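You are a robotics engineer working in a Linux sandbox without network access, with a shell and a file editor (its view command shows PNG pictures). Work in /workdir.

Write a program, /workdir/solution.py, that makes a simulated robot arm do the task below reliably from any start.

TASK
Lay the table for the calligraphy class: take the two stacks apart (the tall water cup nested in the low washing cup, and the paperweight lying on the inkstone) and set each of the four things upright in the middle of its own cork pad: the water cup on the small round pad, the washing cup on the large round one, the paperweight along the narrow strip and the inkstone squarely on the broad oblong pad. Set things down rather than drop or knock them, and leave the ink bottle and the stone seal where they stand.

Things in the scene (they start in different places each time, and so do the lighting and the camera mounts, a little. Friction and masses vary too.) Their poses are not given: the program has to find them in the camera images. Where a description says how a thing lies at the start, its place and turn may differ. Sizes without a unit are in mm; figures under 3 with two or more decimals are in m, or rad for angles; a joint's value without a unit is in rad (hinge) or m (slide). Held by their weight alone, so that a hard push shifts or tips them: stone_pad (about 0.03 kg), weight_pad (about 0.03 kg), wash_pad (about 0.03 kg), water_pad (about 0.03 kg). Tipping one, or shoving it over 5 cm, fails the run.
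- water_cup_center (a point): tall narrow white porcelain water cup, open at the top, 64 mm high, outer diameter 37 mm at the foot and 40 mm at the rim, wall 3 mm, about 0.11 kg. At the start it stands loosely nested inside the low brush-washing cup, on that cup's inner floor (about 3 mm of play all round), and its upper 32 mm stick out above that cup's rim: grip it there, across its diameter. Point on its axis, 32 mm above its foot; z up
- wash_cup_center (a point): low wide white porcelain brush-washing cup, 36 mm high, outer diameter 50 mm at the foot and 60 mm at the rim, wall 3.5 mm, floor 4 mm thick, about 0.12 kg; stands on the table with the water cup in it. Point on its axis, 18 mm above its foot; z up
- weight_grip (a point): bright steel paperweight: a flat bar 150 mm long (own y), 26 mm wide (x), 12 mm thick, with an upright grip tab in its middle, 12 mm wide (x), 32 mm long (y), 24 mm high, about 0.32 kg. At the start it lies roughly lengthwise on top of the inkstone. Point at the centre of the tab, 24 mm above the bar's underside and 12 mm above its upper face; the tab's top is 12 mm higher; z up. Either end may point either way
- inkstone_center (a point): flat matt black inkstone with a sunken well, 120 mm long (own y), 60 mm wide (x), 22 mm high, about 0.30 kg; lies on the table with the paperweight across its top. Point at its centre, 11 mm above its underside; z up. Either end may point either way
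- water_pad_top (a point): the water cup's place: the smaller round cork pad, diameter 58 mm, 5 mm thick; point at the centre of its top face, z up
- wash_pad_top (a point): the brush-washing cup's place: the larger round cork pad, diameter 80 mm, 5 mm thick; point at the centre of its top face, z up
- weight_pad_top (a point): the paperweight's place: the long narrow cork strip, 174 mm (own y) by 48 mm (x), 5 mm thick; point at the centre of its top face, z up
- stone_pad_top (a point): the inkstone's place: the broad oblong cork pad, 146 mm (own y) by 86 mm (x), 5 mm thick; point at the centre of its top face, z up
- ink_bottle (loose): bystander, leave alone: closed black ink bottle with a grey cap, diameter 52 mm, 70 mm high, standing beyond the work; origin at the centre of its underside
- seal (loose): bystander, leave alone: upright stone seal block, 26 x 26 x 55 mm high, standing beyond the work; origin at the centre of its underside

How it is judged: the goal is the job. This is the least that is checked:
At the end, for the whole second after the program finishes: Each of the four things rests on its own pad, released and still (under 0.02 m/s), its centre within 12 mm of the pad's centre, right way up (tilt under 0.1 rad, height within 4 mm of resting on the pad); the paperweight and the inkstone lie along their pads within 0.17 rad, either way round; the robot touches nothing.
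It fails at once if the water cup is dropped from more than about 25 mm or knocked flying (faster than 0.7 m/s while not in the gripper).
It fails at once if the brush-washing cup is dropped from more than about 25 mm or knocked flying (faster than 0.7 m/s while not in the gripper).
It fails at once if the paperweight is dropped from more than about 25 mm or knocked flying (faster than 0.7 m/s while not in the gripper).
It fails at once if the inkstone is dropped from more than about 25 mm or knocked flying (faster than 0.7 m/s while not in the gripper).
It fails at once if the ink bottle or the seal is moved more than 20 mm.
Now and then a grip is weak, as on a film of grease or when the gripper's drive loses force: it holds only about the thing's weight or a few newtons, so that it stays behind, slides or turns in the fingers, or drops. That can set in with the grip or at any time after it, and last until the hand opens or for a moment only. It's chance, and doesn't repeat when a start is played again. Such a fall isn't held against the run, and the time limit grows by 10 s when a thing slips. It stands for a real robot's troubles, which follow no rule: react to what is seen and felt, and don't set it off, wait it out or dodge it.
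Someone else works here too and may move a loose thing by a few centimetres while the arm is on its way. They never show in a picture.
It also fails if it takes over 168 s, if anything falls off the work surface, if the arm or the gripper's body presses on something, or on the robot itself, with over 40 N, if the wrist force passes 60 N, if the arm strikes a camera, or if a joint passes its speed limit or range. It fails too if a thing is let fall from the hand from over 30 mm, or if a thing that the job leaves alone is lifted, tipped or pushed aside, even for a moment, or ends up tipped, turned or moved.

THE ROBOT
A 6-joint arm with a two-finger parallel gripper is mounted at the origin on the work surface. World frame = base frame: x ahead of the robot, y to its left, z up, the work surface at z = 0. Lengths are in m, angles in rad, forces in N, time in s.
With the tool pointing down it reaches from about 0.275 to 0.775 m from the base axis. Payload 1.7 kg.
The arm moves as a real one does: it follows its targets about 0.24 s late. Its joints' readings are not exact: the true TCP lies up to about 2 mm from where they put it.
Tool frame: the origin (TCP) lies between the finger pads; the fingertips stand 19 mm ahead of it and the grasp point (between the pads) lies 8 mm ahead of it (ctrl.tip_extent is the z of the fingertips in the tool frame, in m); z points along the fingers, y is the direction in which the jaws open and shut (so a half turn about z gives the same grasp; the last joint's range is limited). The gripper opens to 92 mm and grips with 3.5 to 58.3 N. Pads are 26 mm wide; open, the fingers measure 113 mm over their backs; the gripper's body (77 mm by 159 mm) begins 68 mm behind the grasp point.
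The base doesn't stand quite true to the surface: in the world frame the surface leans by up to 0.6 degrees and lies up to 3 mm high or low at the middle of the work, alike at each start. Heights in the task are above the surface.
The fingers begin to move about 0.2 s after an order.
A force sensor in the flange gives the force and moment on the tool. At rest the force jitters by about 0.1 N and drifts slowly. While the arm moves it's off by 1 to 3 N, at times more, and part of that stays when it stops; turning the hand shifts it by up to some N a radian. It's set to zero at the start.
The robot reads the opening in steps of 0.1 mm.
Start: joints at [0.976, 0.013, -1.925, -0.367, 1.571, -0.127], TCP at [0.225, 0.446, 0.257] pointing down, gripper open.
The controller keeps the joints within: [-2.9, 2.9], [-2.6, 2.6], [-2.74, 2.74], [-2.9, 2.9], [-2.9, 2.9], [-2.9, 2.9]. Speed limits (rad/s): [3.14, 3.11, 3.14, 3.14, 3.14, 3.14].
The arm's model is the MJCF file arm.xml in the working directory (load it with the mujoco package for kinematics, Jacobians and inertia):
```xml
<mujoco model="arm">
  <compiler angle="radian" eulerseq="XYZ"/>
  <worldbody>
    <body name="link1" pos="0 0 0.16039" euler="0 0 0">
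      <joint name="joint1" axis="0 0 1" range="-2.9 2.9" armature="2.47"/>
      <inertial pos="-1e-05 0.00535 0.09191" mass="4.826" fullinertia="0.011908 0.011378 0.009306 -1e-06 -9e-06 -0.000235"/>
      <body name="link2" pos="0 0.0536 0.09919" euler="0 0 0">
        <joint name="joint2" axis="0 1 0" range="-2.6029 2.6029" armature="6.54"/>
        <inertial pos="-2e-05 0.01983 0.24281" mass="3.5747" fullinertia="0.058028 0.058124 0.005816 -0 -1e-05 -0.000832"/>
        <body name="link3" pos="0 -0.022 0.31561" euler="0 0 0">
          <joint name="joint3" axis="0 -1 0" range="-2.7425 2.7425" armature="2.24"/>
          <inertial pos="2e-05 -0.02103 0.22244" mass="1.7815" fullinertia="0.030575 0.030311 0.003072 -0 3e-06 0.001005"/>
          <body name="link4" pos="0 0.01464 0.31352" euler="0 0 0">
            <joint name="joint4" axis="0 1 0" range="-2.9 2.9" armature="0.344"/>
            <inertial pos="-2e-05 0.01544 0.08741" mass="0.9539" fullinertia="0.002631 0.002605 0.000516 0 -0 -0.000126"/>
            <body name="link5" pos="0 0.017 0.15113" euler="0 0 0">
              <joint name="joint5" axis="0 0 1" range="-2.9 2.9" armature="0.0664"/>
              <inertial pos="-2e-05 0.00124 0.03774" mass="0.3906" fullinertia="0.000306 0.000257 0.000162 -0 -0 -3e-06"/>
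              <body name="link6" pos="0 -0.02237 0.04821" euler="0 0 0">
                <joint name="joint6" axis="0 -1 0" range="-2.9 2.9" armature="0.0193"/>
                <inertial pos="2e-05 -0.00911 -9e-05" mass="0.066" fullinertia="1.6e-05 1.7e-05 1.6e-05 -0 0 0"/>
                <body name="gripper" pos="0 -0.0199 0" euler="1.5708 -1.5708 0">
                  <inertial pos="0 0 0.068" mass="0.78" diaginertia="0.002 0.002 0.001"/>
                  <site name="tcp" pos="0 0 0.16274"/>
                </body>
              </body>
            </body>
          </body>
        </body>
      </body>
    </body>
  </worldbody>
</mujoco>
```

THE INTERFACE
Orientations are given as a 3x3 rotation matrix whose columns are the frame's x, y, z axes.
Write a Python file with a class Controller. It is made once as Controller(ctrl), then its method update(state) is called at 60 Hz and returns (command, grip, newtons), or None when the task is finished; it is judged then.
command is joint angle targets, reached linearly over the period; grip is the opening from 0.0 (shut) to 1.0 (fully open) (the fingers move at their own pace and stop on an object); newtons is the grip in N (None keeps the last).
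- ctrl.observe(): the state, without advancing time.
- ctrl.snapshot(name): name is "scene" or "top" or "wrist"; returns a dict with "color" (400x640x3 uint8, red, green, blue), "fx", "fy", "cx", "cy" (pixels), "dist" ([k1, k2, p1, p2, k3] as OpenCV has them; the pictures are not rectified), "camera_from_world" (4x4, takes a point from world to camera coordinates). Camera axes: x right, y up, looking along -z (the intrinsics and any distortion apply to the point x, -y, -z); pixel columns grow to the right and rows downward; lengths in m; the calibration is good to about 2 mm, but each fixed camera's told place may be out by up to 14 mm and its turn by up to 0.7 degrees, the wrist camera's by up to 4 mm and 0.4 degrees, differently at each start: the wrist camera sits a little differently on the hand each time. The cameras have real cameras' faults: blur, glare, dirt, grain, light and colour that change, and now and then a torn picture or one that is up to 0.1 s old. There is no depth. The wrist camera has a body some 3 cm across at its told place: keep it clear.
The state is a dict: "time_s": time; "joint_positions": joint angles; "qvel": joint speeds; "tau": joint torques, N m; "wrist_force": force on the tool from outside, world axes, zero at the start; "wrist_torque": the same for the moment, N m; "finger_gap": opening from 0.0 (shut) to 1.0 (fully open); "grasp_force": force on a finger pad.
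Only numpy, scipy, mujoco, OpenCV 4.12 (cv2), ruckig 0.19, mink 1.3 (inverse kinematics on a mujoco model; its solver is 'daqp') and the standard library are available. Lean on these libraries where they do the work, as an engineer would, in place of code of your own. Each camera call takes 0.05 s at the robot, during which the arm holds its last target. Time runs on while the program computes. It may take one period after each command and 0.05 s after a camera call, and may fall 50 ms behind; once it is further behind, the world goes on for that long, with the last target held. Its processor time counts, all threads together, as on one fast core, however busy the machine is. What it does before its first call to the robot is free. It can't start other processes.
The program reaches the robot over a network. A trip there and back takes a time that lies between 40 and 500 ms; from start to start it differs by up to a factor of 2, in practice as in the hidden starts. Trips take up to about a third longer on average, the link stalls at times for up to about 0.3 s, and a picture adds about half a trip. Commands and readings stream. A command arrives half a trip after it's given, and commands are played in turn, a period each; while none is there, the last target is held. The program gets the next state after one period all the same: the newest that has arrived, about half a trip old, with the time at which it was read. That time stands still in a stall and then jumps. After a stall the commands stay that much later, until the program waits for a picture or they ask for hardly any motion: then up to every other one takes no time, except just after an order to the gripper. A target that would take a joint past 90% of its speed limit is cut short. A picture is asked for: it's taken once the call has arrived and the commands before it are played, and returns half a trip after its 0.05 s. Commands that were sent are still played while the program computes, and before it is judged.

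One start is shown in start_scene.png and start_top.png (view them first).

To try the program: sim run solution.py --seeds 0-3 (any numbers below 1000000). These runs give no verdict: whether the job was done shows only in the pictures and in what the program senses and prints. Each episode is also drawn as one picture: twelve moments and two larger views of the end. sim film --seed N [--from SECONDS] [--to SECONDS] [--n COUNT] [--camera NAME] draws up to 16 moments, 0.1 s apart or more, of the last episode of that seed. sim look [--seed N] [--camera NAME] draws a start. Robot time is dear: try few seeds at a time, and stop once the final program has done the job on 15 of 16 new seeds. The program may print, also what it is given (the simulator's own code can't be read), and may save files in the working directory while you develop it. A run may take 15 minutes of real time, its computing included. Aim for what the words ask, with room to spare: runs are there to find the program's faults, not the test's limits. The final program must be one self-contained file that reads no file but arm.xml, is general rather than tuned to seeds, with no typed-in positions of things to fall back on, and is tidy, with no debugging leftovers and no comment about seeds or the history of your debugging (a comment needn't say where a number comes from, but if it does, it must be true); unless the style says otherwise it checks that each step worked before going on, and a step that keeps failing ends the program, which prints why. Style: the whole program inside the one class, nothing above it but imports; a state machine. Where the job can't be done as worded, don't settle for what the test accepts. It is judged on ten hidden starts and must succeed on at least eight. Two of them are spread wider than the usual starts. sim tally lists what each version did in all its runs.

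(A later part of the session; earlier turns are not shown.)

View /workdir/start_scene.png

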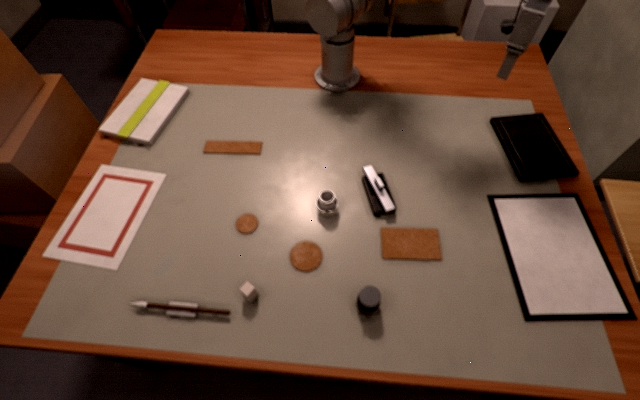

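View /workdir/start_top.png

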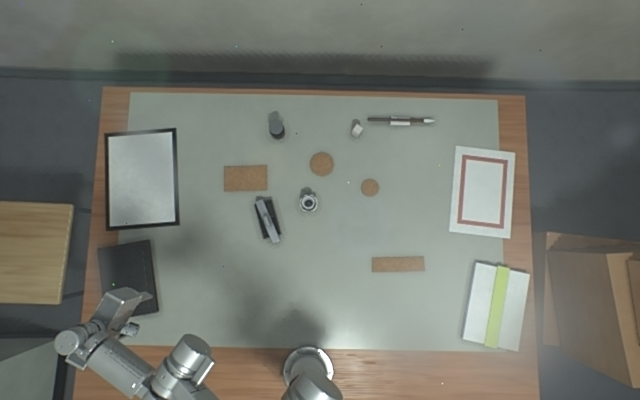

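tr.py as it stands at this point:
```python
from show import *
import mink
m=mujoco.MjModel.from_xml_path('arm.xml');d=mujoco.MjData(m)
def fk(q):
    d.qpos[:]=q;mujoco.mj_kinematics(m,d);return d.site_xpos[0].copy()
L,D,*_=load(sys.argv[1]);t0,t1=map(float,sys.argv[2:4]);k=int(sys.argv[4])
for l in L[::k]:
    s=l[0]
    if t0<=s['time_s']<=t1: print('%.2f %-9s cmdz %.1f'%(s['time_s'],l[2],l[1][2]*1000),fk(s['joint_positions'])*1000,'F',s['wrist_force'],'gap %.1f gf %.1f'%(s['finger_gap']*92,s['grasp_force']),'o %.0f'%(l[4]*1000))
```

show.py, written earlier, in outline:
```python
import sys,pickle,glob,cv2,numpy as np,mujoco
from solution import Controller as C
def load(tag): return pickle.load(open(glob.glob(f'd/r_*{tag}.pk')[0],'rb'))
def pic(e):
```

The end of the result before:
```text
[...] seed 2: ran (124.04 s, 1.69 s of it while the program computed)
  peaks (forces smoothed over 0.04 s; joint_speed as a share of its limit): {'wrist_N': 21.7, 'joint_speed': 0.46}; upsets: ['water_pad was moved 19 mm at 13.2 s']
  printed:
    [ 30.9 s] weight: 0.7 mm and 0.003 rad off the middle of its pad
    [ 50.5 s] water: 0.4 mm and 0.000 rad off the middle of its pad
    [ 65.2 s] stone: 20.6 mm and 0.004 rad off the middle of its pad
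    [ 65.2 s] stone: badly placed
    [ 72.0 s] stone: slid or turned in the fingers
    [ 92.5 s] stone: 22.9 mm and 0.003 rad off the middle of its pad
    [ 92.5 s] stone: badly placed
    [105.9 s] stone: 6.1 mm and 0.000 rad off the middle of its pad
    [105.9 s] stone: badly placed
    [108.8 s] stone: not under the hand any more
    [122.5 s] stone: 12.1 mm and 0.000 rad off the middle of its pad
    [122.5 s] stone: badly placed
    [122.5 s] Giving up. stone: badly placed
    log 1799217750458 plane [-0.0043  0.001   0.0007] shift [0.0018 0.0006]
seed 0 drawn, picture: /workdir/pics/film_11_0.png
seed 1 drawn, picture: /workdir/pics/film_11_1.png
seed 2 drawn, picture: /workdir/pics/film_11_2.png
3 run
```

```bash
cd /workdir; python show.py 0458 50 123; cp m.png m0.png; python show.py 8409 68 116;cp m.png m1.png; python tr.py 8409 17 22 8
```

View /workdir/m0.png

View /workdir/m1.png

```text
      50.5 water [ 477.8 -376.6   -1. ] 0.000 s0.80 f0.83/1.00 rel [  50.1    0.2 -132. ]
      50.5 water_pad [ 477.4 -376.4   -4.3] 0.000 s0.59 f0.50/0.50 rel [  49.7    0.1 -135.2]
50.5 choose water
50.5 locate stone
      52.4 stone [ 557.8 -236.6   -3.8] 2.078 s0.80 f0.94/1.00 rel [  24.3    3.5 -134.9]
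52.4 reach stone
      54.4 stone [ 557.8 -236.6   -3.9] 2.078 s1.00 f0.68/0.65 rel [  0.   0. -53.]
55.5 grasp stone
56.3 lift stone
      57.7 stone [ 557.9 -235.8   33. ] -1.064 s1.00 f0.47/0.52 rel [ -0.6   0.5 -28.2]
57.7 carry stone
59.3 aim stone
      60.5 stone [436.5   4.2  21.9] -1.817 s1.00 f0.44/0.50 rel [ -1.7   0.4 -26.3]
      60.5 stone_pad [435.8   2.7  -3.8] 1.324 s1.00 f0.49/0.31 rel [  0.   0. -52.]
60.5 set_down stone
62.8 release stone
64.2 check stone
      65.2 stone [431.  -16.9   3.1] 1.321 s0.64 f0.74/1.00 rel [  38.1    0.1 -128. ]
      65.2 stone_pad [436.4   3.1  -4.4] 1.326 s0.79 f0.81/0.81 rel [  17.5    0.5 -135.6]
65.2 locate stone
      66.3 stone [430.4 -18.9   3.6] 1.322 s0.59 f0.72/1.00 rel [  20.1   -0.  -127.5]
66.3 reach stone
      68.2 stone [430.4 -18.9   1.2] 1.322 s1.00 f0.47/0.49 rel [  0.   0. -53.]
69.4 grasp stone
70.0 lift stone
      72.0 stone [430.  -21.7  35.6] -1.823 s0.00 f0.31/0.50 rel [  2.8   0.2 -25.5]
72.0 put_back stone
75.9 recover stone
77.2 locate stone
      78.3 stone [431.7 -18.9   3.6] 1.322 s0.59 f0.74/1.00 rel [  17.7    1.3 -127.5]
78.3 reach stone
      80.3 stone [431.7 -18.9   1.2] 1.322 s1.00 f0.47/0.50 rel [  0.   0. -53.]
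81.4 grasp stone
82.1 lift stone
      84.2 stone [431.3 -21.9  35.4] -1.821 s0.00 f0.29/0.51 rel [  2.9   0.3 -25.8]
84.7 carry stone
85.3 aim stone
      87.2 stone [436.7   3.2  23.4] -1.815 s0.00 f0.26/0.48 rel [ -0.2   0.3 -24.2]
      87.2 stone_pad [436.4   3.1  -4.4] 1.326 s1.00 f0.49/0.29 rel [  0.   0. -52.]
87.2 set_down stone
90.2 release stone
91.5 check stone
      92.5 stone [442.9  24.4   3.3] 1.324 s0.59 f0.86/1.00 rel [  -4.3    1.2 -127.8]
      92.5 stone_pad [436.2   2.5  -4.3] 1.326 s0.80 f0.81/0.81 rel [  18.5   -0.  -135.5]
92.5 locate stone
      93.7 stone [443.1  24.6   3.1] 1.324 s0.66 f0.91/1.00 rel [  17.8    0.1 -128.1]
93.7 reach stone
      96.0 stone [443.1  24.6   1.2] 1.324 s1.00 f0.60/0.56 rel [  0.   0. -53.]
97.1 grasp stone
97.8 lift stone
      99.2 stone [443.6  26.3  35.3] -1.819 s1.00 f0.42/0.48 rel [ -1.8   0.1 -25.9]
99.2 carry stone
99.7 aim stone
      100.8 stone [436.9   4.3  23. ] -1.817 s1.00 f0.42/0.48 rel [ -1.8   0.3 -24.8]
      100.8 stone_pad [436.2   2.5  -4.3] 1.326 s1.00 f0.48/0.30 rel [  0.   0. -52.]
100.8 set_down stone
103.5 release stone
104.7 check stone
      105.9 stone [439.    8.6   4.1] 1.325 s0.63 f0.78/1.00 rel [  11.4    1.3 -127. ]
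      105.9 stone_pad [436.3   3.1  -4.5] 1.325 s0.80 f0.81/0.81 rel [  17.4   -0.  -135.7]
105.9 locate stone
      106.8 stone [439.    8.5   3. ] 1.325 s0.65 f0.77/1.00 rel [  18.1    0.1 -128.2]
106.8 reach stone
      108.8 stone [439.    8.5   1.2] 1.325 s0.00 f0.47/0.65 rel [  0.   0. -53.]
108.8 locate stone
      110.7 stone [439.    8.4   3.5] 1.325 s0.68 f0.76/1.00 rel [  18.2   -0.  -127.7]
110.7 reach stone
      112.6 stone [439.    8.4   1.2] 1.325 s1.00 f0.43/0.66 rel [  0.   0. -53.]
113.8 grasp stone
114.4 lift stone
      116.0 stone [439.7  10.3  35.6] -1.818 s1.00 f0.42/0.48 rel [ -2.1   0.2 -25.5]
116.0 carry stone
116.3 aim stone
      117.5 stone [437.    5.1  22.8] -1.818 s1.00 f0.41/0.48 rel [ -2.1   0.2 -24.7]
      117.5 stone_pad [436.3   3.1  -4.5] 1.325 s1.00 f0.49/0.32 rel [  0.   0. -52.]
117.5 set_down stone
120.0 release stone
121.4 check stone
      122.5 stone [434.5  -8.9   2.7] 1.326 s0.65 f0.90/1.00 rel [  30.1    1.2 -128.4]
      122.5 stone_pad [436.3   3.   -4.4] 1.326 s0.82 f0.82/0.82 rel [  18.1   -0.  -135.6]
122.5 give_up stone
122.5 done stone
68.1 locate stone
      70.2 stone [382.8 303.6   0.5] 2.845 s0.77 f0.94/1.00 rel [  14.1    3.4 -133.8]
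70.2 reach stone
      72.2 stone [382.8 303.6  -0.7] 2.845 s1.00 f0.72/0.66 rel [  0.   0. -53.]
73.3 grasp stone
74.1 lift stone
      75.5 stone [381.1 303.5  37.9] -0.296 s1.00 f0.45/0.51 rel [ -1.6  -0.6 -26.4]
75.5 carry stone
76.8 aim stone
      77.9 stone [545.4 242.8  24.8] -1.293 s1.00 f0.44/0.50 rel [ -1.5  -0.6 -25.9]
      77.9 stone_pad [546.4 241.5  -1.3] 1.844 s1.00 f0.36/0.25 rel [  0.   0. -52.]
77.9 set_down stone
80.8 release stone
82.2 check stone
      83.6 stone [546.3 247.9   3.9] 1.845 s0.55 f0.70/1.00 rel [  11.9    1.6 -129.8]
      83.6 stone_pad [545.8 241.4  -2.3] 1.844 s0.81 f0.81/0.81 rel [  17.9   -0.6 -135.9]
83.6 locate stone
      84.6 stone [546.1 248.4   2.6] 1.845 s0.56 f0.69/1.00 rel [  17.5   -0.  -131.1]
84.6 reach stone
      86.6 stone [546.1 248.4   3.7] 1.845 s0.00 f0.54/0.74 rel [  0.   0. -53.]
86.6 locate stone
      88.8 stone [546.1 248.1   2.9] 1.845 s0.57 f0.65/1.00 rel [  18.2   -0.  -130.8]
88.8 reach stone
      90.8 stone [546.1 248.1   3.7] 1.845 s1.00 f0.55/0.74 rel [  0.   0. -53.]
91.9 grasp stone
92.6 lift stone
      94.0 stone [544.9 249.9  37. ] -1.293 s1.00 f0.48/0.51 rel [ -2.1  -0.7 -26.7]
94.0 carry stone
94.4 aim stone
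      95.6 stone [544.6 243.   23.9] -1.295 s1.00 f0.50/0.52 rel [ -1.9  -0.7 -25.9]
      95.6 stone_pad [545.8 241.4  -2.3] 1.844 s1.00 f0.45/0.28 rel [  0.   0. -52.]
95.6 set_down stone
98.2 release stone
99.6 check stone
      101.0 stone [549.  235.8   4.2] 1.845 s0.58 f0.90/1.00 rel [  24.3    1.6 -129.5]
      101.0 stone_pad [545.6 241.9  -2.7] 1.843 s0.99 f0.94/1.00 rel [  17.4   -0.  -136.3]
101.0 locate stone
      101.9 stone [549.  235.7   4.4] 1.845 s0.55 f0.87/1.00 rel [  18.1   -0.  -129.3]
101.9 reach stone
      103.9 stone [549.  235.7   3.7] 1.845 s1.00 f0.63/0.54 rel [  0.   0. -53.]
105.1 grasp stone
105.7 lift stone
      107.1 stone [547.9 237.1  36.7] -1.295 s1.00 f0.45/0.51 rel [ -1.6  -0.7 -27. ]
107.1 carry stone
107.5 aim stone
      108.7 stone [544.5 243.3  23.3] -1.296 s1.00 f0.45/0.51 rel [ -1.5  -0.7 -26.1]
      108.7 stone_pad [545.6 241.9  -2.7] 1.843 s1.00 f0.47/0.27 rel [  0.   0. -52.]
108.7 set_down stone
113.0 release stone
114.4 check stone
      115.8 stone [545.1 243.1   1.6] 1.842 s0.55 f0.63/1.00 rel [  16.7   -0.2 -132.1]
      115.8 stone_pad [545.9 241.   -2.3] 1.843 s0.90 f0.82/0.82 rel [  18.9    0.  -135.9]
115.8 choose stone
115.9 inspect stone
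115.9 check weight
17.02 reach     cmdz 93.6 [ 544.2 -238.7   97.3] F [-8.2  1.1  0.4] gap 68.0 gf 0.0 o 68
17.16 reach     cmdz 88.3 [ 544.4 -238.8   96.9] F [-7.9  1.5  0.8] gap 68.0 gf 0.0 o 68
17.29 reach     cmdz 83.0 [ 544.8 -239.    94.8] F [-7.6  0.8  0.4] gap 68.0 gf 0.0 o 68
17.43 reach     cmdz 77.7 [ 545.3 -239.3   90.9] F [-7.6  0.9 -0. ] gap 68.0 gf 0.0 o 68
17.55 reach     cmdz 72.3 [ 545.1 -239.2   85.9] F [-7.4  1.6 -0.2] gap 68.0 gf 0.0 o 68
17.69 reach     cmdz 67.0 [ 544.5 -238.8   79.8] F [-7.3  1.8 -0.2] gap 68.0 gf 0.0 o 68
17.82 reach     cmdz 62.2 [ 544.4 -238.8   74.8] F [-7.4  1.5  0.1] gap 68.0 gf 0.0 o 68
17.95 reach     cmdz 61.1 [ 544.3 -238.7   69.4] F [-7.7  1.3 -0. ] gap 68.0 gf 0.0 o 68
18.08 reach     cmdz 61.1 [ 544.1 -238.6   64.5] F [-7.2  1.2  0.1] gap 68.0 gf 0.0 o 68
18.23 reach     cmdz 61.1 [ 544.1 -238.6   62. ] F [-7.5  0.5  0.7] gap 68.0 gf 0.0 o 68
18.35 grasp     cmdz 61.1 [ 544.2 -238.7   61.7] F [-7.2  0.6  0.7] gap 68.0 gf 0.0 o 0
18.48 grasp     cmdz 61.1 [ 544.3 -238.7   61.5] F [-7.6  0.6  0.8] gap 68.0 gf 0.0 o 0
18.62 grasp     cmdz 61.1 [ 544.3 -238.7   61.4] F [-7.3  0.9  0.5] gap 49.5 gf 0.0 o 0
18.76 grasp     cmdz 61.1 [ 544.3 -238.7   61.3] F [-7.6  0.6  1.2] gap 38.6 gf 25.0 o 0
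18.89 grasp     cmdz 61.1 [ 544.3 -238.7   61.3] F [-7.4  0.7  1.2] gap 38.7 gf 7.9 o 0
19.02 lift      cmdz 61.7 [ 544.3 -238.7   61.2] F [-7.4  0.5  1.1] gap 38.8 gf 3.5 o 0
19.16 lift      cmdz 67.2 [ 544.3 -238.7   61.2] F [-7.2  0.4  0.8] gap 38.8 gf 3.5 o 0
19.28 lift      cmdz 77.4 [ 544.3 -238.7   61.2] F [-7.4  0.5  0.8] gap 38.8 gf 3.5 o 0
19.42 lift      cmdz 88.1 [ 543.2 -238.1   62.5] F [-7.3  0.5 -0.9] gap 38.8 gf 3.5 o 0
19.55 lift      cmdz 98.7 [ 543.1 -238.1   71.6] F [-7.3  0.8 -1. ] gap 38.8 gf 3.5 o 0
19.69 lift      cmdz 107.1 [ 543.2 -238.1   83.2] F [-8.2  0.6  1.3] gap 26.0 gf 0.0 o 0
19.82 lift      cmdz 109.4 [ 543.9 -238.5   94.4] F [-6.7  0.5 -0.1] gap 1.5 gf 0.0 o 0
19.95 lift      cmdz 109.4 [ 544.3 -238.7  102.9] F [-7.4  1.2 -0. ] gap 0.4 gf 0.0 o 0
20.09 lift      cmdz 109.4 [ 544.3 -238.8  107.5] F [-7.7  1.2 -0.7] gap 0.4 gf 0.0 o 0
20.22 lift      cmdz 109.4 [ 544.1 -238.6  108.3] F [-7.7  1.4 -0.4] gap 0.4 gf 0.0 o 0
20.53 recover   cmdz 109.4 [ 544.1 -238.6  109.1] F [-7.4  1.  -0.6] gap 0.4 gf 0.0 o 68
20.67 recover   cmdz 109.4 [ 544.2 -238.6  109.3] F [-7.3  0.9 -0.7] gap 0.4 gf 0.0 o 68
20.80 recover   cmdz 109.4 [ 544.2 -238.7  109.4] F [-7.4  0.6 -0.5] gap 2.3 gf 0.0 o 68
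20.93 recover   cmdz 109.4 [ 544.2 -238.7  109.4] F [-7.3  0.7 -0.5] gap 31.5 gf 0.0 o 68
21.06 recover   cmdz 109.4 [ 544.2 -238.7  109.4] F [-7.4  0.7 -0.3] gap 61.9 gf 0.0 o 68
21.18 locate    cmdz 110.3 [ 544.2 -238.7  109.4] F [-7.4  0.5 -0.5] gap 67.6 gf 0.0 o 92
21.33 locate    cmdz 117.0 [ 544.2 -238.7  109.5] F [-7.4  0.8 -0.5] gap 68.0 gf 0.0 o 92
21.46 locate    cmdz 127.0 [ 543.4 -238.2  111.7] F [-7.2  1.   0.2] gap 82.5 gf 0.0 o 92
21.59 locate    cmdz 132.6 [ 533.2 -232.4  115.1] F [-7.1  0.4 -0.5] gap 91.5 gf 0.0 o 92
21.73 locate    cmdz 133.1 [ 517.7 -223.8  123.6] F [-7.   0.3  1.3] gap 92.0 gf 0.0 o 92
21.86 locate    cmdz 133.1 [ 507.3 -219.1  130.4] F [-7.9  1.3  0.9] gap 92.0 gf 0.0 o 92
22.00 locate    cmdz 133.1 [ 502.  -218.2  132.8] F [-7.5  0.9 -0.6] gap 92.0 gf 0.0 o 92
```

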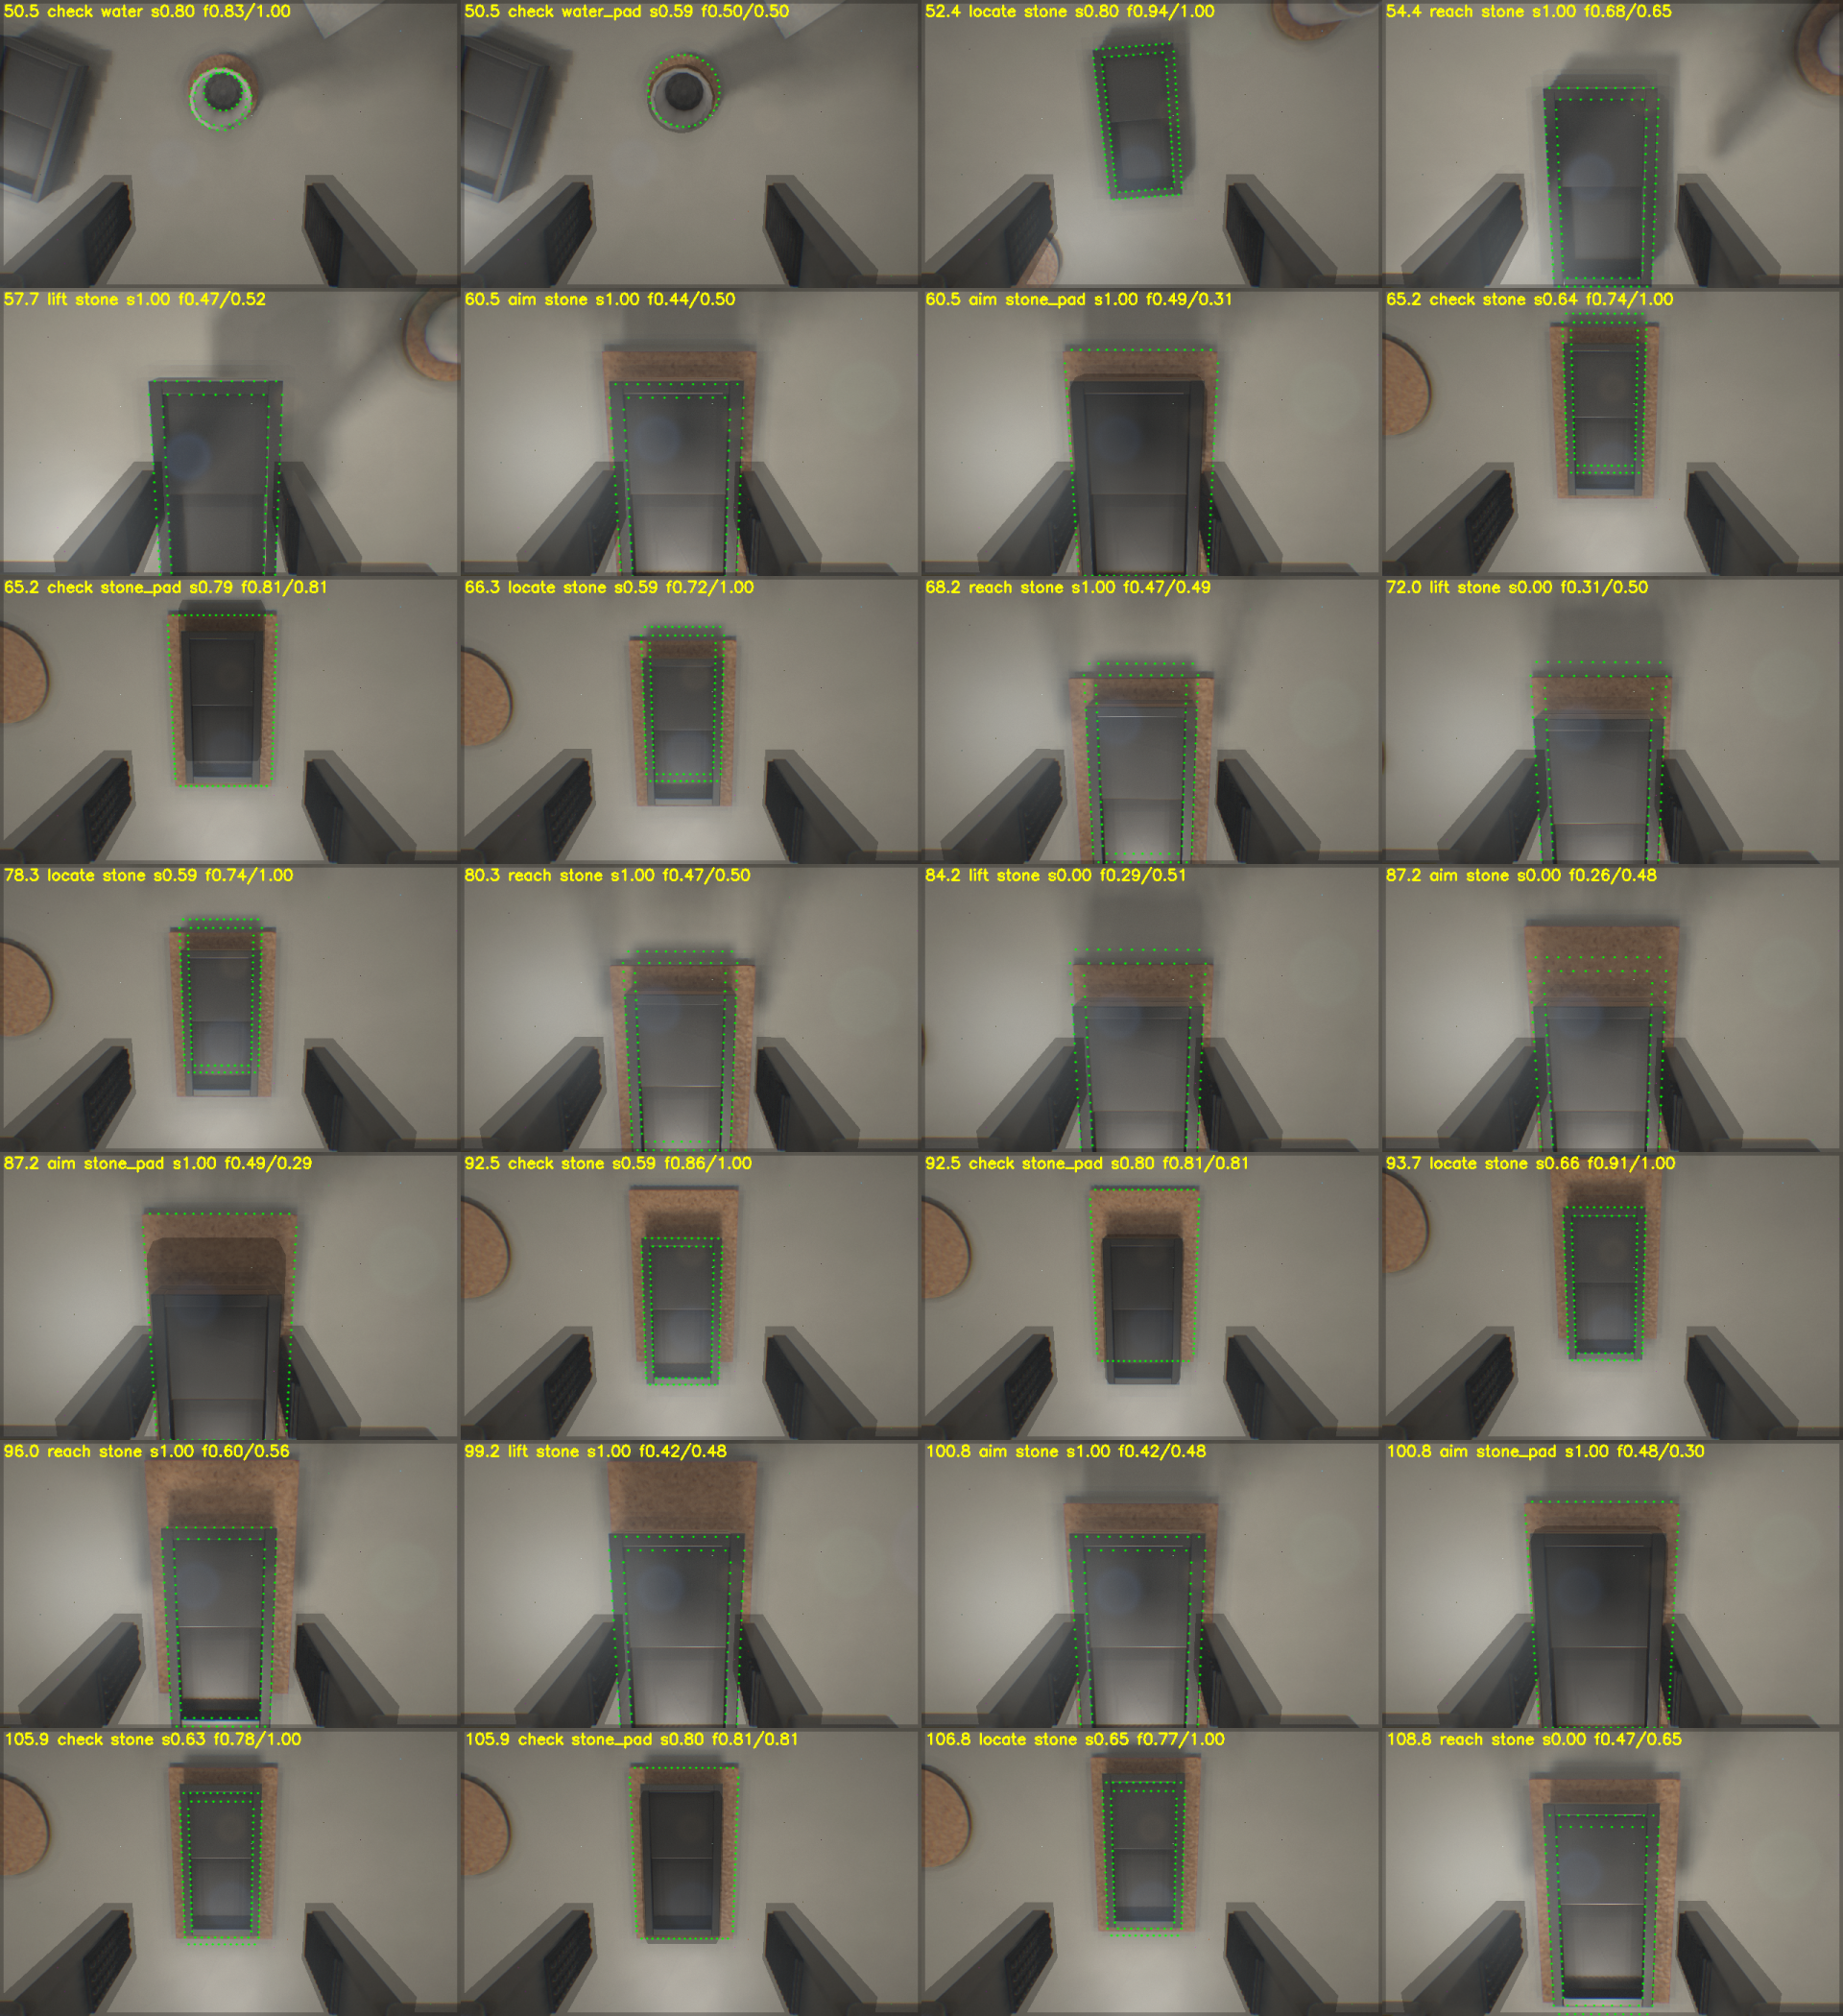

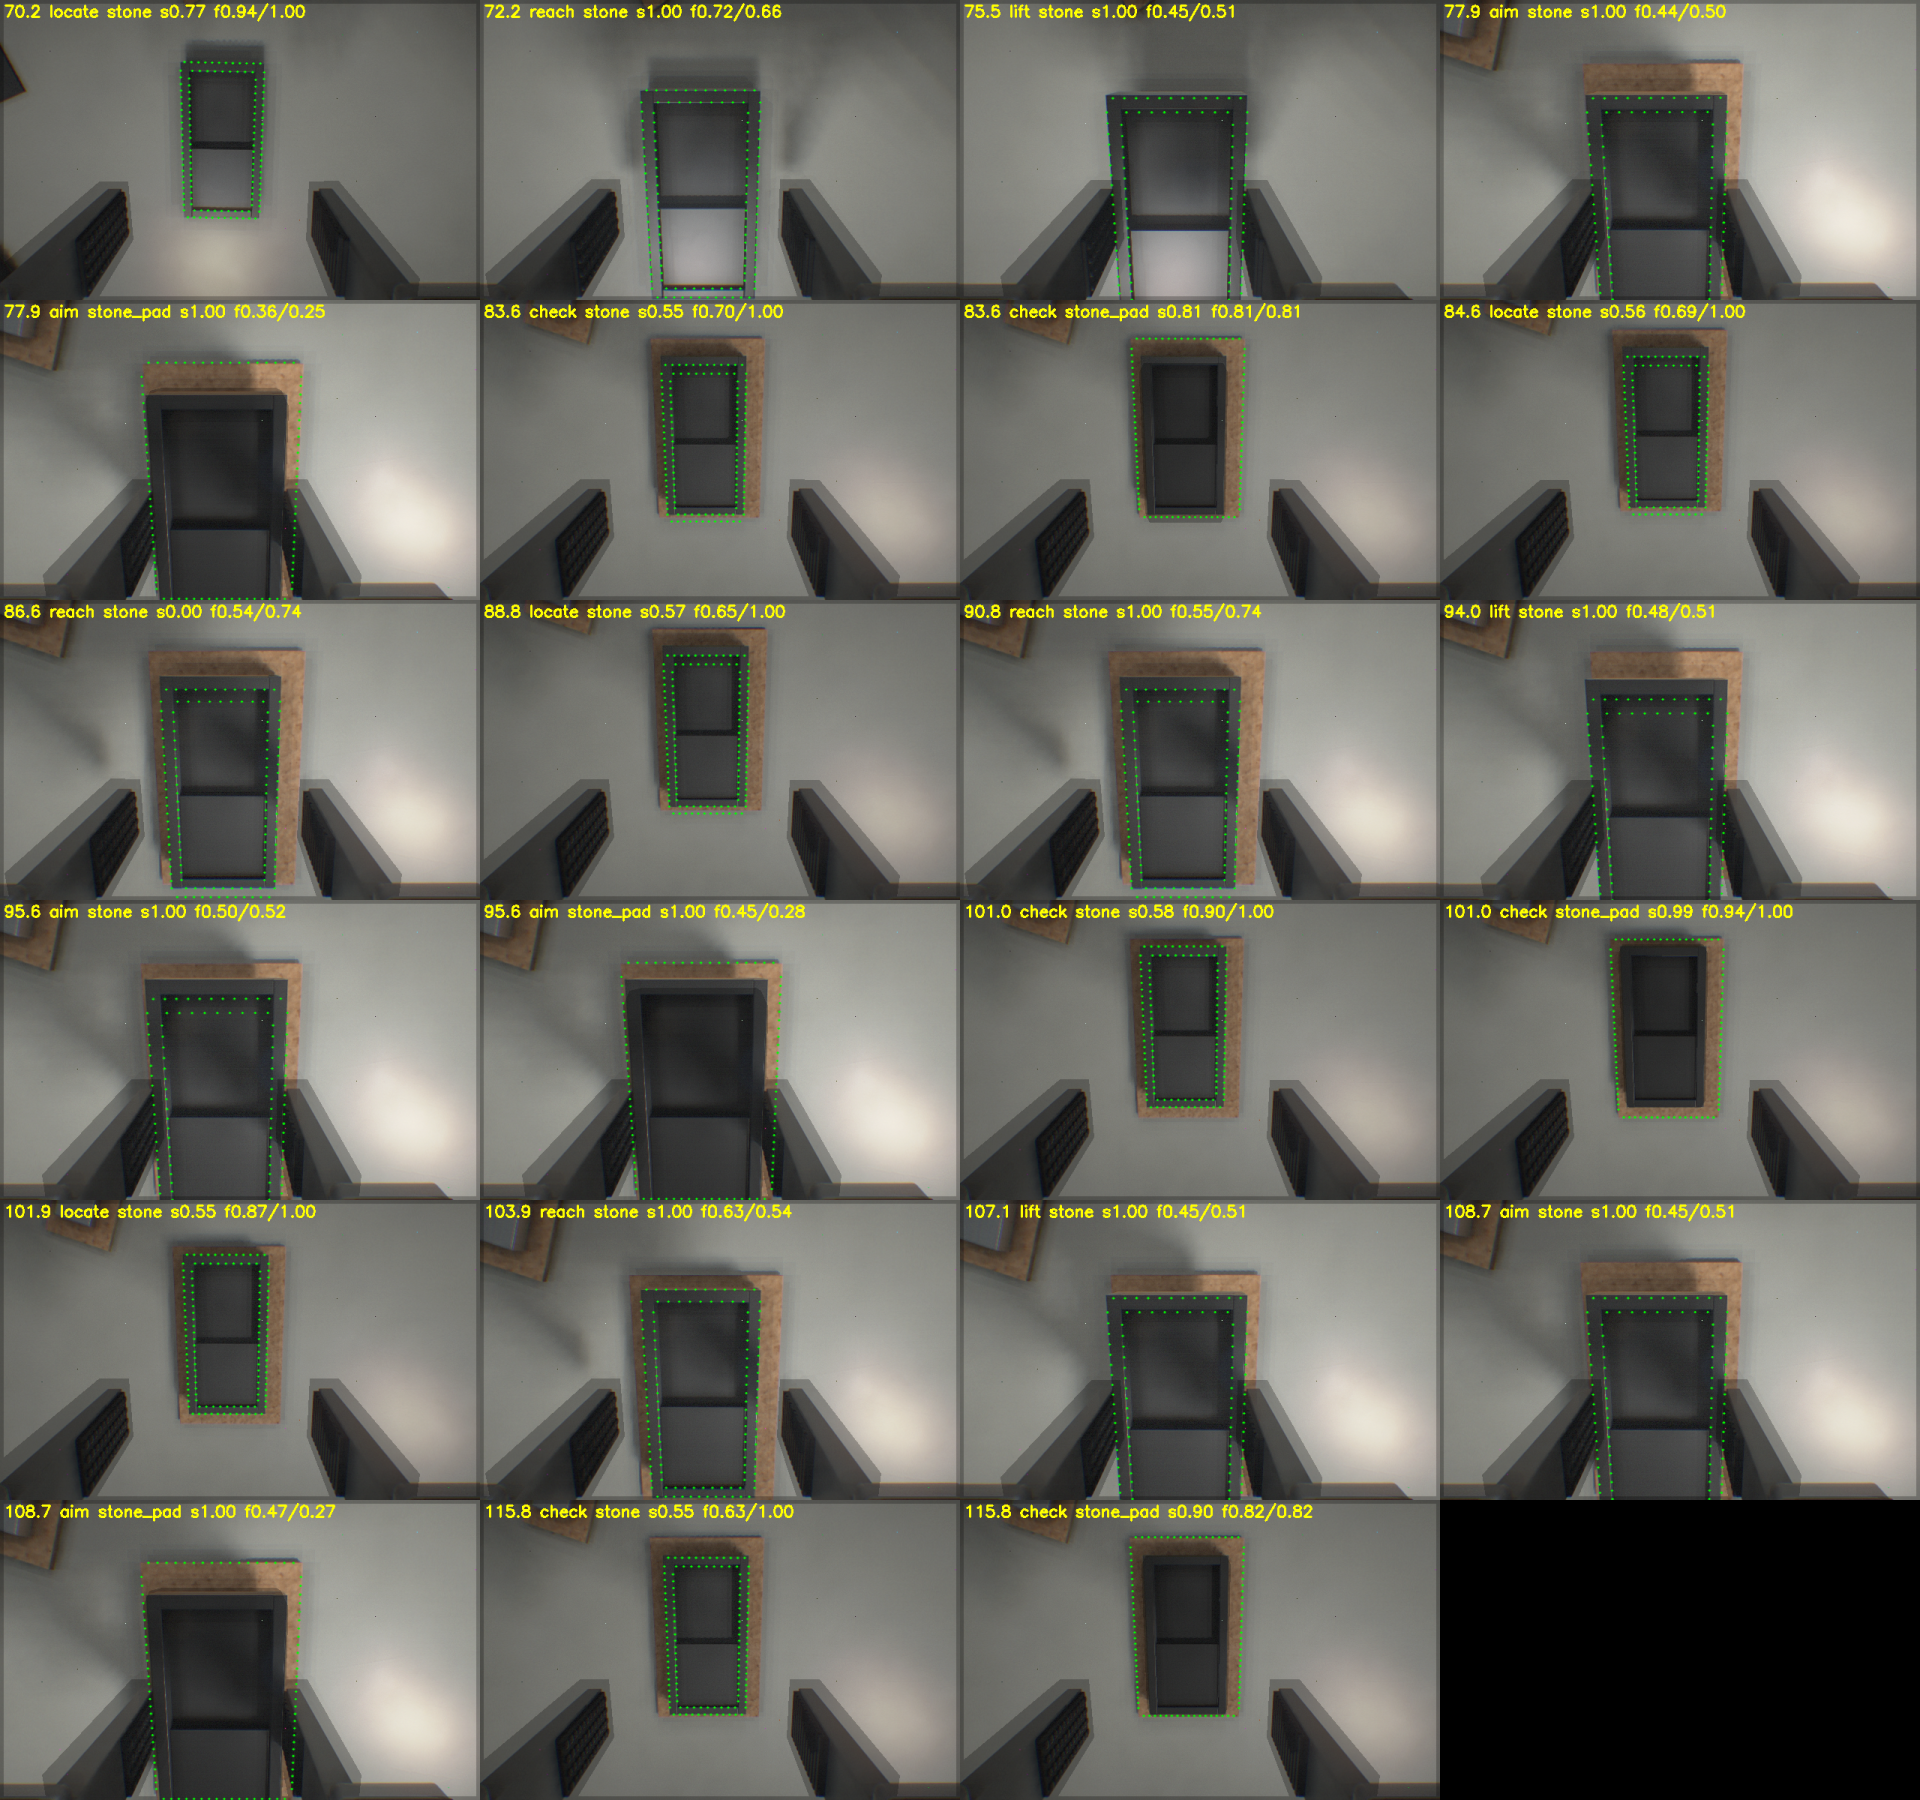

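```bash
cd /workdir; cat > t4.py <<'E'
from show import *
import copy
v.EDGES=dict(C.EDGES);v.MODELS=copy.deepcopy(C.MODELS);v.EDGES['cool']=((0,1),.02)
O,I=(.06,.03),(.054,.024)
V=[(((1,1.5),.06),[('dark',.022,O,.75),('hollow',.022,I,.25)]),
   (((1,2.5),.10),[('dark',.022,O,.85),('hollow',.022,I,.15)]),
   (((1,0),.06),[('dark',.022,O,.4),('cool',.022,O,.45),('hollow',.022,I,.15)])]
for f in sorted(glob.glob('d/r_*'))[1:]:
    L,D,pl,*_=pickle.load(open(f,'rb'));print(f)
    for e in D:
        if e[0]!='det' or e[3]!='stone' or e[2] not in('locate','check','reach'): continue
        view=v.make_view(e[4]);view.camera=e[5];view.mask=e[6].astype('f4');n=e[3];o=''
        for ed,M in V:
            v.EDGES['dark']=ed;v.MODELS[n]=M;g=e[7]['pose']
            r=v.detect(view,n,g,.05,[pl@[1,*g[:2]]+.002],.2,.003);p=r.pose
            pp,sc,_=v.match(view,M,g[:2],.05,p[2],[p[3]],.0015);sc[np.linalg.norm(pp-p[:2],axis=2)<.004]=0
            o+=' | %s s%.2f (%.2f) f%.2f/%.2f'%(p[:3]*1000,r.score,sc.max(),r.fit,r.seen)
        print('%.1f'%e[1],e[2][:3],o)
E
python t4.py; python tr.py 8409 108.7 113 8
```

```text
d/r_1799217310725.pk
d/r_1799217311338.pk
72.9 loc  | [ 557.8 -236.9   -2.8] s0.94 (0.76) f0.95/1.00 | [ 557.9 -236.8   -2.9] s0.87 (0.70) f0.86/1.00 | [ 557.8 -236.8   -2.8] s0.70 (0.57) f0.87/1.00
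74.9 rea  | [ 561.2 -241.7   -2.7] s0.83 (0.79) f0.91/1.00 | [ 561.2 -241.8   -2.6] s0.78 (0.72) f0.93/1.00 | [ 561.2 -241.9   -2.6] s0.61 (0.58) f0.83/1.00
85.3 loc  | [ 559.2 -237.4   -3. ] s0.92 (0.77) f0.94/1.00 | [ 559.3 -237.4   -2.7] s0.85 (0.71) f0.88/1.00 | [ 559.2 -237.5   -2.7] s0.68 (0.58) f0.88/1.00
87.3 rea  | [ 562.4 -242.4   -2.7] s0.83 (0.79) f0.93/1.00 | [ 562.4 -242.4   -2.6] s0.78 (0.72) f0.94/1.00 | [ 562.4 -242.5   -2.6] s0.62 (0.58) f0.84/1.00
98.3 loc  | [ 560.7 -238.1   -3. ] s0.93 (0.77) f0.95/1.00 | [ 560.7 -238.    -3. ] s0.85 (0.71) f0.89/1.00 | [ 560.7 -238.1   -3.2] s0.68 (0.58) f0.90/1.00
100.3 rea  | [ 563.9 -243.    -2.7] s0.83 (0.79) f0.93/1.00 | [ 563.9 -243.1   -2.6] s0.78 (0.73) f0.94/1.00 | [ 563.9 -243.2   -2.7] s0.62 (0.59) f0.83/1.00
112.2 loc  | [ 562.1 -239.1   -2.8] s0.95 (0.78) f0.96/1.00 | [ 562.2 -239.1   -2.5] s0.88 (0.72) f0.89/1.00 | [ 562.1 -239.1   -2.6] s0.71 (0.59) f0.89/1.00
114.5 rea  | [ 565.3 -243.9   -2.8] s0.83 (0.77) f0.92/1.00 | [ 565.3 -244.    -2.7] s0.78 (0.70) f0.93/1.00 | [ 565.3 -244.1   -2.8] s0.62 (0.57) f0.83/1.00
d/r_1799217335360.pk
105.4 loc  | [ 426.2 -353.5   -1.2] s0.96 (0.84) f0.98/1.00 | [ 426.3 -353.5   -0.9] s0.90 (0.84) f0.98/1.00 | [ 426.3 -353.6   -0.9] s0.66 (0.64) f0.97/1.00
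107.3 rea  | [ 425.5 -353.    -2. ] s0.83 (0.77) f0.69/0.84 | [ 425.6 -353.1   -1.9] s0.76 (0.73) f0.65/0.82 | [ 425.9 -353.5   -1.5] s0.59 (0.56) f0.79/0.82
118.2 loc  | [ 426.5 -355.    -1.3] s1.01 (0.84) f1.00/1.00 | [ 426.5 -355.    -1. ] s0.96 (0.84) f1.00/1.00 | [ 426.4 -354.9   -1. ] s0.73 (0.64) f0.99/1.00
120.2 rea  | [ 425.9 -354.5   -2. ] s0.83 (0.78) f0.69/0.84 | [ 425.9 -354.5   -1.9] s0.76 (0.75) f0.65/0.82 | [ 426.1 -354.9   -1.6] s0.59 (0.56) f0.75/0.82
131.8 loc  | [ 426.7 -356.4   -1.4] s0.99 (0.84) f1.00/1.00 | [ 426.8 -356.4   -0.9] s0.94 (0.84) f1.00/1.00 | [ 426.7 -356.4   -1.1] s0.71 (0.64) f1.00/1.00
133.8 rea  | [ 426.2 -356.    -2. ] s0.83 (0.78) f0.69/0.84 | [ 426.2 -356.    -1.9] s0.76 (0.74) f0.65/0.82 | [ 426.4 -356.4   -1.6] s0.59 (0.55) f0.75/0.82
145.6 loc  | [ 427.1 -357.9   -1.2] s0.98 (0.85) f1.00/1.00 | [ 427.2 -358.    -1. ] s0.93 (0.85) f1.00/1.00 | [ 427.1 -357.9   -0.9] s0.70 (0.65) f1.00/1.00
147.6 rea  | [ 426.5 -357.5   -2. ] s0.83 (0.77) f0.69/0.84 | [ 426.6 -357.5   -1.9] s0.77 (0.74) f0.65/0.82 | [ 426.8 -357.9   -1.6] s0.59 (0.56) f0.75/0.82
d/r_1799217722360.pk
48.3 loc  | [ 426.2 -353.5   -1.2] s0.95 (0.83) f0.98/1.00 | [ 426.2 -353.5   -0.9] s0.89 (0.83) f0.97/1.00 | [ 426.3 -353.6   -0.9] s0.66 (0.62) f0.97/1.00
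50.2 rea  | [ 429.3 -358.8   -0.9] s0.83 (0.83) f0.93/1.00 | [ 429.3 -358.8   -0.8] s0.80 (0.77) f0.95/1.00 | [ 429.3 -358.8   -1. ] s0.58 (0.60) f0.85/1.00
64.6 che  | [365.8 269.1   4.9] s0.93 (0.79) f0.98/1.00 | [365.8 269.1   4.8] s0.94 (0.84) f1.00/1.00 | [365.8 269.    5. ] s0.64 (0.56) f0.83/1.00
82.1 che  | [365.8 269.1   5. ] s0.95 (0.80) f0.98/1.00 | [365.8 269.1   4.9] s0.96 (0.85) f0.99/1.00 | [365.7 269.1   5. ] s0.65 (0.56) f0.84/1.00
d/r_1799217750458.pk
52.4 loc  | [ 557.8 -236.8   -2.7] s0.93 (0.74) f0.94/1.00 | [ 557.9 -236.8   -2.7] s0.86 (0.67) f0.88/1.00 | [ 557.8 -236.8   -2.7] s0.68 (0.55) f0.85/1.00
54.4 rea  | [ 561.1 -241.6   -2.8] s0.81 (0.76) f0.92/1.00 | [ 561.1 -241.7   -2.7] s0.75 (0.70) f0.93/1.00 | [ 561.2 -241.9   -2.7] s0.59 (0.57) f0.83/1.00
65.2 che  | [435.9   2.5   3. ] s0.99 (0.90) f1.00/1.00 | [435.9   2.5   3. ] s0.98 (0.89) f1.00/1.00 | [435.9   2.5   2.9] s0.73 (0.70) f0.87/1.00
66.3 loc  | [436.1   3.2   2.5] s0.97 (0.85) f0.73/1.00 | [436.1   3.1   2. ] s0.95 (0.85) f0.73/1.00 | [436.    2.8   2.9] s0.71 (0.66) f0.83/1.00
68.2 rea  | [430.6 -18.5   3.7] s0.67 (0.76) f0.59/0.84 | [430.7 -18.2   3.7] s0.65 (0.70) f0.57/0.82 | [429.2 -23.9   3.4] s0.48 (0.54) f0.53/1.00
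78.3 loc  | [437.3   3.1   2.9] s0.94 (0.85) f0.83/1.00 | [437.3   2.9   2.8] s0.91 (0.86) f0.77/1.00 | [437.2   2.4   3.1] s0.68 (0.66) f0.82/1.00
80.3 rea  | [431.9 -18.5   3.8] s0.66 (0.76) f0.60/0.84 | [431.9 -18.5   3.8] s0.65 (0.71) f0.57/0.82 | [430.5 -24.2   3.4] s0.47 (0.54) f0.55/1.00
92.5 che  | [443.2  25.1   2.9] s0.88 (0.85) f0.84/1.00 | [443.1  25.    2.9] s0.85 (0.86) f0.84/1.00 | [443.   24.5   3.5] s0.63 (0.68) f0.92/1.00
93.7 loc  | [443.   24.5   3.8] s0.95 (0.91) f1.00/1.00 | [443.   24.5   3.9] s0.92 (0.89) f1.00/1.00 | [443.   24.5   3.6] s0.68 (0.70) f0.94/1.00
96.0 rea  | [443.3  25.3   2.9] s0.89 (0.90) f0.69/0.84 | [443.3  25.3   2.9] s0.89 (0.89) f0.65/0.82 | [443.2  25.    3.3] s0.64 (0.70) f0.74/0.82
105.9 che  | [437.5   2.2   3.1] s1.03 (0.91) f1.00/1.00 | [437.5   2.2   3.1] s1.01 (0.89) f1.00/1.00 | [437.5   2.2   3. ] s0.75 (0.70) f0.87/1.00
106.8 loc  | [437.5   2.3   2.9] s1.05 (0.90) f1.00/1.00 | [437.5   2.3   3. ] s1.03 (0.90) f1.00/1.00 | [437.5   2.4   2.8] s0.77 (0.71) f0.87/1.00
108.8 rea  | [437.7   3.    3. ] s0.97 (0.93) f0.98/1.00 | [437.7   3.    3. ] s0.97 (0.92) f0.99/1.00 | [437.6   2.8   3.1] s0.71 (0.72) f0.92/1.00
110.7 loc  | [437.5   2.2   3.1] s1.06 (0.92) f1.00/1.00 | [437.5   2.2   3.1] s1.04 (0.91) f1.00/1.00 | [437.5   2.2   3. ] s0.78 (0.71) f0.88/1.00
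112.6 rea  | [437.7   3.    3. ] s0.98 (0.93) f1.00/1.00 | [437.7   3.    3. ] s0.98 (0.92) f1.00/1.00 | [437.6   2.8   3.2] s0.73 (0.72) f0.89/1.00
122.5 che  | [436.   -3.3   3.1] s1.06 (0.83) f1.00/1.00 | [436.   -3.3   3. ] s1.03 (0.77) f1.00/1.00 | [435.9  -3.3   3. ] s0.77 (0.64) f0.90/1.00
d/r_1799217758409.pk
70.2 loc  | [383.1 303.5   1.7] s0.83 (0.83) f0.97/1.00 | [398.8 298.7   1.9] s0.78 (0.79) f0.66/1.00 | [397.3 299.1   2.5] s0.61 (0.62) f0.69/1.00
72.2 rea  | [382.3 303.7   0.6] s0.79 (0.72) f0.69/0.84 | [382.3 303.7   0.7] s0.73 (0.68) f0.65/0.82 | [382.6 303.6   1. ] s0.56 (0.50) f0.74/0.82
83.6 che  | [547.8 242.2   3.9] s1.05 (0.82) f0.97/1.00 | [547.8 242.3   3.7] s1.05 (0.84) f0.98/1.00 | [547.9 242.2   3.8] s0.73 (0.60) f0.86/1.00
84.6 loc  | [547.7 242.5   3.1] s1.04 (0.82) f0.92/1.00 | [547.7 242.6   3.1] s1.04 (0.84) f0.94/1.00 | [547.8 242.4   3.5] s0.74 (0.62) f0.90/1.00
86.6 rea  | [547.4 242.4   4.2] s0.97 (0.87) f1.00/1.00 | [547.4 242.4   4.2] s0.96 (0.87) f1.00/1.00 | [546.  248.    4.2] s0.72 (0.84) f0.68/0.82
88.8 loc  | [547.8 242.2   3.7] s1.05 (0.80) f0.94/1.00 | [547.8 242.4   3.4] s1.04 (0.82) f0.97/1.00 | [547.9 242.3   3.6] s0.75 (0.61) f0.91/1.00
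90.8 rea  | [545.8 248.2   3.7] s0.97 (1.10) f0.79/0.84 | [546.  247.3   4.8] s0.97 (1.12) f0.62/0.82 | [546.  247.8   4.3] s0.72 (0.82) f0.69/0.82
101.0 che  | [549.  235.8   4.3] s1.05 (0.81) f0.95/1.00 | [548.9 235.8   4.2] s1.05 (0.79) f0.98/1.00 | [549.1 235.8   4.3] s0.75 (0.59) f0.92/1.00
101.9 loc  | [549.  235.7   4.5] s1.04 (0.83) f0.97/1.00 | [548.9 235.7   4.3] s1.04 (0.81) f0.98/1.00 | [549.  235.8   4.3] s0.74 (0.60) f0.91/1.00
103.9 rea  | [548.4 236.5   3.6] s0.98 (0.74) f0.70/0.84 | [548.4 236.4   3.7] s0.97 (0.74) f0.67/0.82 | [548.6 236.    4.2] s0.71 (0.59) f0.72/0.82
115.8 che  | [545.4 242.    3.9] s1.05 (0.81) f0.96/1.00 | [545.4 242.1   3.6] s1.05 (0.83) f0.98/1.00 | [545.5 242.    4. ] s0.73 (0.60) f0.90/1.00
108.79 set_down  cmdz 48.5 [545.5 241.9  49.3] F [-8.8  6.3 -2.9] gap 60.0 gf 12.0 o 0
108.92 set_down  cmdz 43.9 [545.5 241.9  49.3] F [-8.7  5.9 -3.1] gap 60.0 gf 12.0 o 0
109.06 set_down  cmdz 38.6 [545.6 242.   48.4] F [-8.9  5.9 -2.1] gap 59.9 gf 12.0 o 0
109.18 set_down  cmdz 34.0 [545.4 241.9  45.1] F [-8.5  5.9 -3. ] gap 59.9 gf 12.0 o 0
109.33 set_down  cmdz 33.3 [545.1 241.8  39.7] F [-8.1  5.  -2.1] gap 59.9 gf 12.0 o 0
109.46 set_down  cmdz 33.3 [545.5 241.9  36.2] F [-10.5   5.6   3.6] gap 59.9 gf 12.0 o 0
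109.59 set_down  cmdz 33.3 [546.  242.1  35.1] F [-10.1   5.5   3.8] gap 59.9 gf 12.0 o 0
109.72 set_down  cmdz 33.0 [546.  242.1  34.4] F [-9.6  5.   4.3] gap 59.9 gf 12.0 o 0
109.86 set_down  cmdz 32.5 [546.  242.1  34.1] F [-9.4  5.3  4.2] gap 59.9 gf 12.0 o 0
109.99 set_down  cmdz 32.0 [546.  242.1  33.7] F [-8.5  4.9  4.2] gap 59.9 gf 12.0 o 0
110.12 set_down  cmdz 31.4 [546.  242.1  33.1] F [-7.5  5.6  4.1] gap 59.9 gf 12.0 o 0
110.26 set_down  cmdz 30.9 [546.  242.1  32.6] F [-7.1  5.9  4.4] gap 59.9 gf 12.0 o 0
110.39 set_down  cmdz 30.4 [546.  242.1  32.1] F [-6.4  5.8  4.5] gap 59.9 gf 12.0 o 0
110.52 set_down  cmdz 29.9 [545.9 242.   31.4] F [-6.4  6.2  4.6] gap 59.9 gf 12.0 o 0
110.66 set_down  cmdz 29.3 [545.8 242.   30.8] F [-6.3  6.2  4. ] gap 59.9 gf 12.0 o 0
110.79 set_down  cmdz 28.8 [545.7 242.   30.2] F [-6.3  6.2  4.6] gap 60.0 gf 12.0 o 0
110.92 set_down  cmdz 28.3 [545.7 242.   29.6] F [-6.   6.2  4.9] gap 60.0 gf 12.0 o 0
111.06 set_down  cmdz 27.7 [545.6 241.9  29. ] F [-5.6  6.1  4.9] gap 60.0 gf 12.0 o 0
111.18 set_down  cmdz 27.2 [545.5 241.9  28.4] F [-5.8  6.3  4.9] gap 60.0 gf 12.0 o 0
111.33 set_down  cmdz 26.7 [545.5 241.9  27.8] F [-6.   5.9  4.4] gap 60.0 gf 12.0 o 0
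111.46 set_down  cmdz 26.2 [545.5 241.9  27.3] F [-6.5  5.5  4.4] gap 60.0 gf 12.0 o 0
111.59 set_down  cmdz 25.6 [545.5 241.9  26.7] F [-7.2  5.6  4.2] gap 60.0 gf 12.0 o 0
111.72 set_down  cmdz 25.1 [545.5 241.9  26.2] F [-7.4  5.8  4.2] gap 60.0 gf 12.0 o 0
111.84 set_down  cmdz 24.6 [545.5 241.9  25.7] F [-7.7  5.7  4.4] gap 60.0 gf 12.0 o 0
111.99 set_down  cmdz 24.0 [545.5 241.9  25.2] F [-7.7  5.7  4.7] gap 60.0 gf 12.0 o 0
112.12 set_down  cmdz 23.5 [545.5 241.9  24.7] F [-8.1  5.4  4.5] gap 60.0 gf 12.0 o 0
112.26 set_down  cmdz 23.3 [545.5 241.9  24.1] F [-8.   5.3  4.4] gap 60.0 gf 12.0 o 0
112.39 set_down  cmdz 23.3 [545.5 241.9  23.6] F [-8.3  5.3  4.2] gap 60.0 gf 12.0 o 0
112.53 set_down  cmdz 23.3 [545.5 241.9  23.3] F [-8.6  5.5  4.2] gap 60.0 gf 12.0 o 0
112.66 set_down  cmdz 23.3 [545.5 241.9  23.2] F [-9.   5.3  4.2] gap 60.0 gf 12.0 o 0
112.78 set_down  cmdz 23.3 [545.5 241.9  23.2] F [-9.3  5.3  4.3] gap 60.0 gf 12.0 o 0
112.92 set_down  cmdz 23.3 [545.5 241.9  23.2] F [-9.5  5.3  4.4] gap 60.0 gf 12.0 o 0
```

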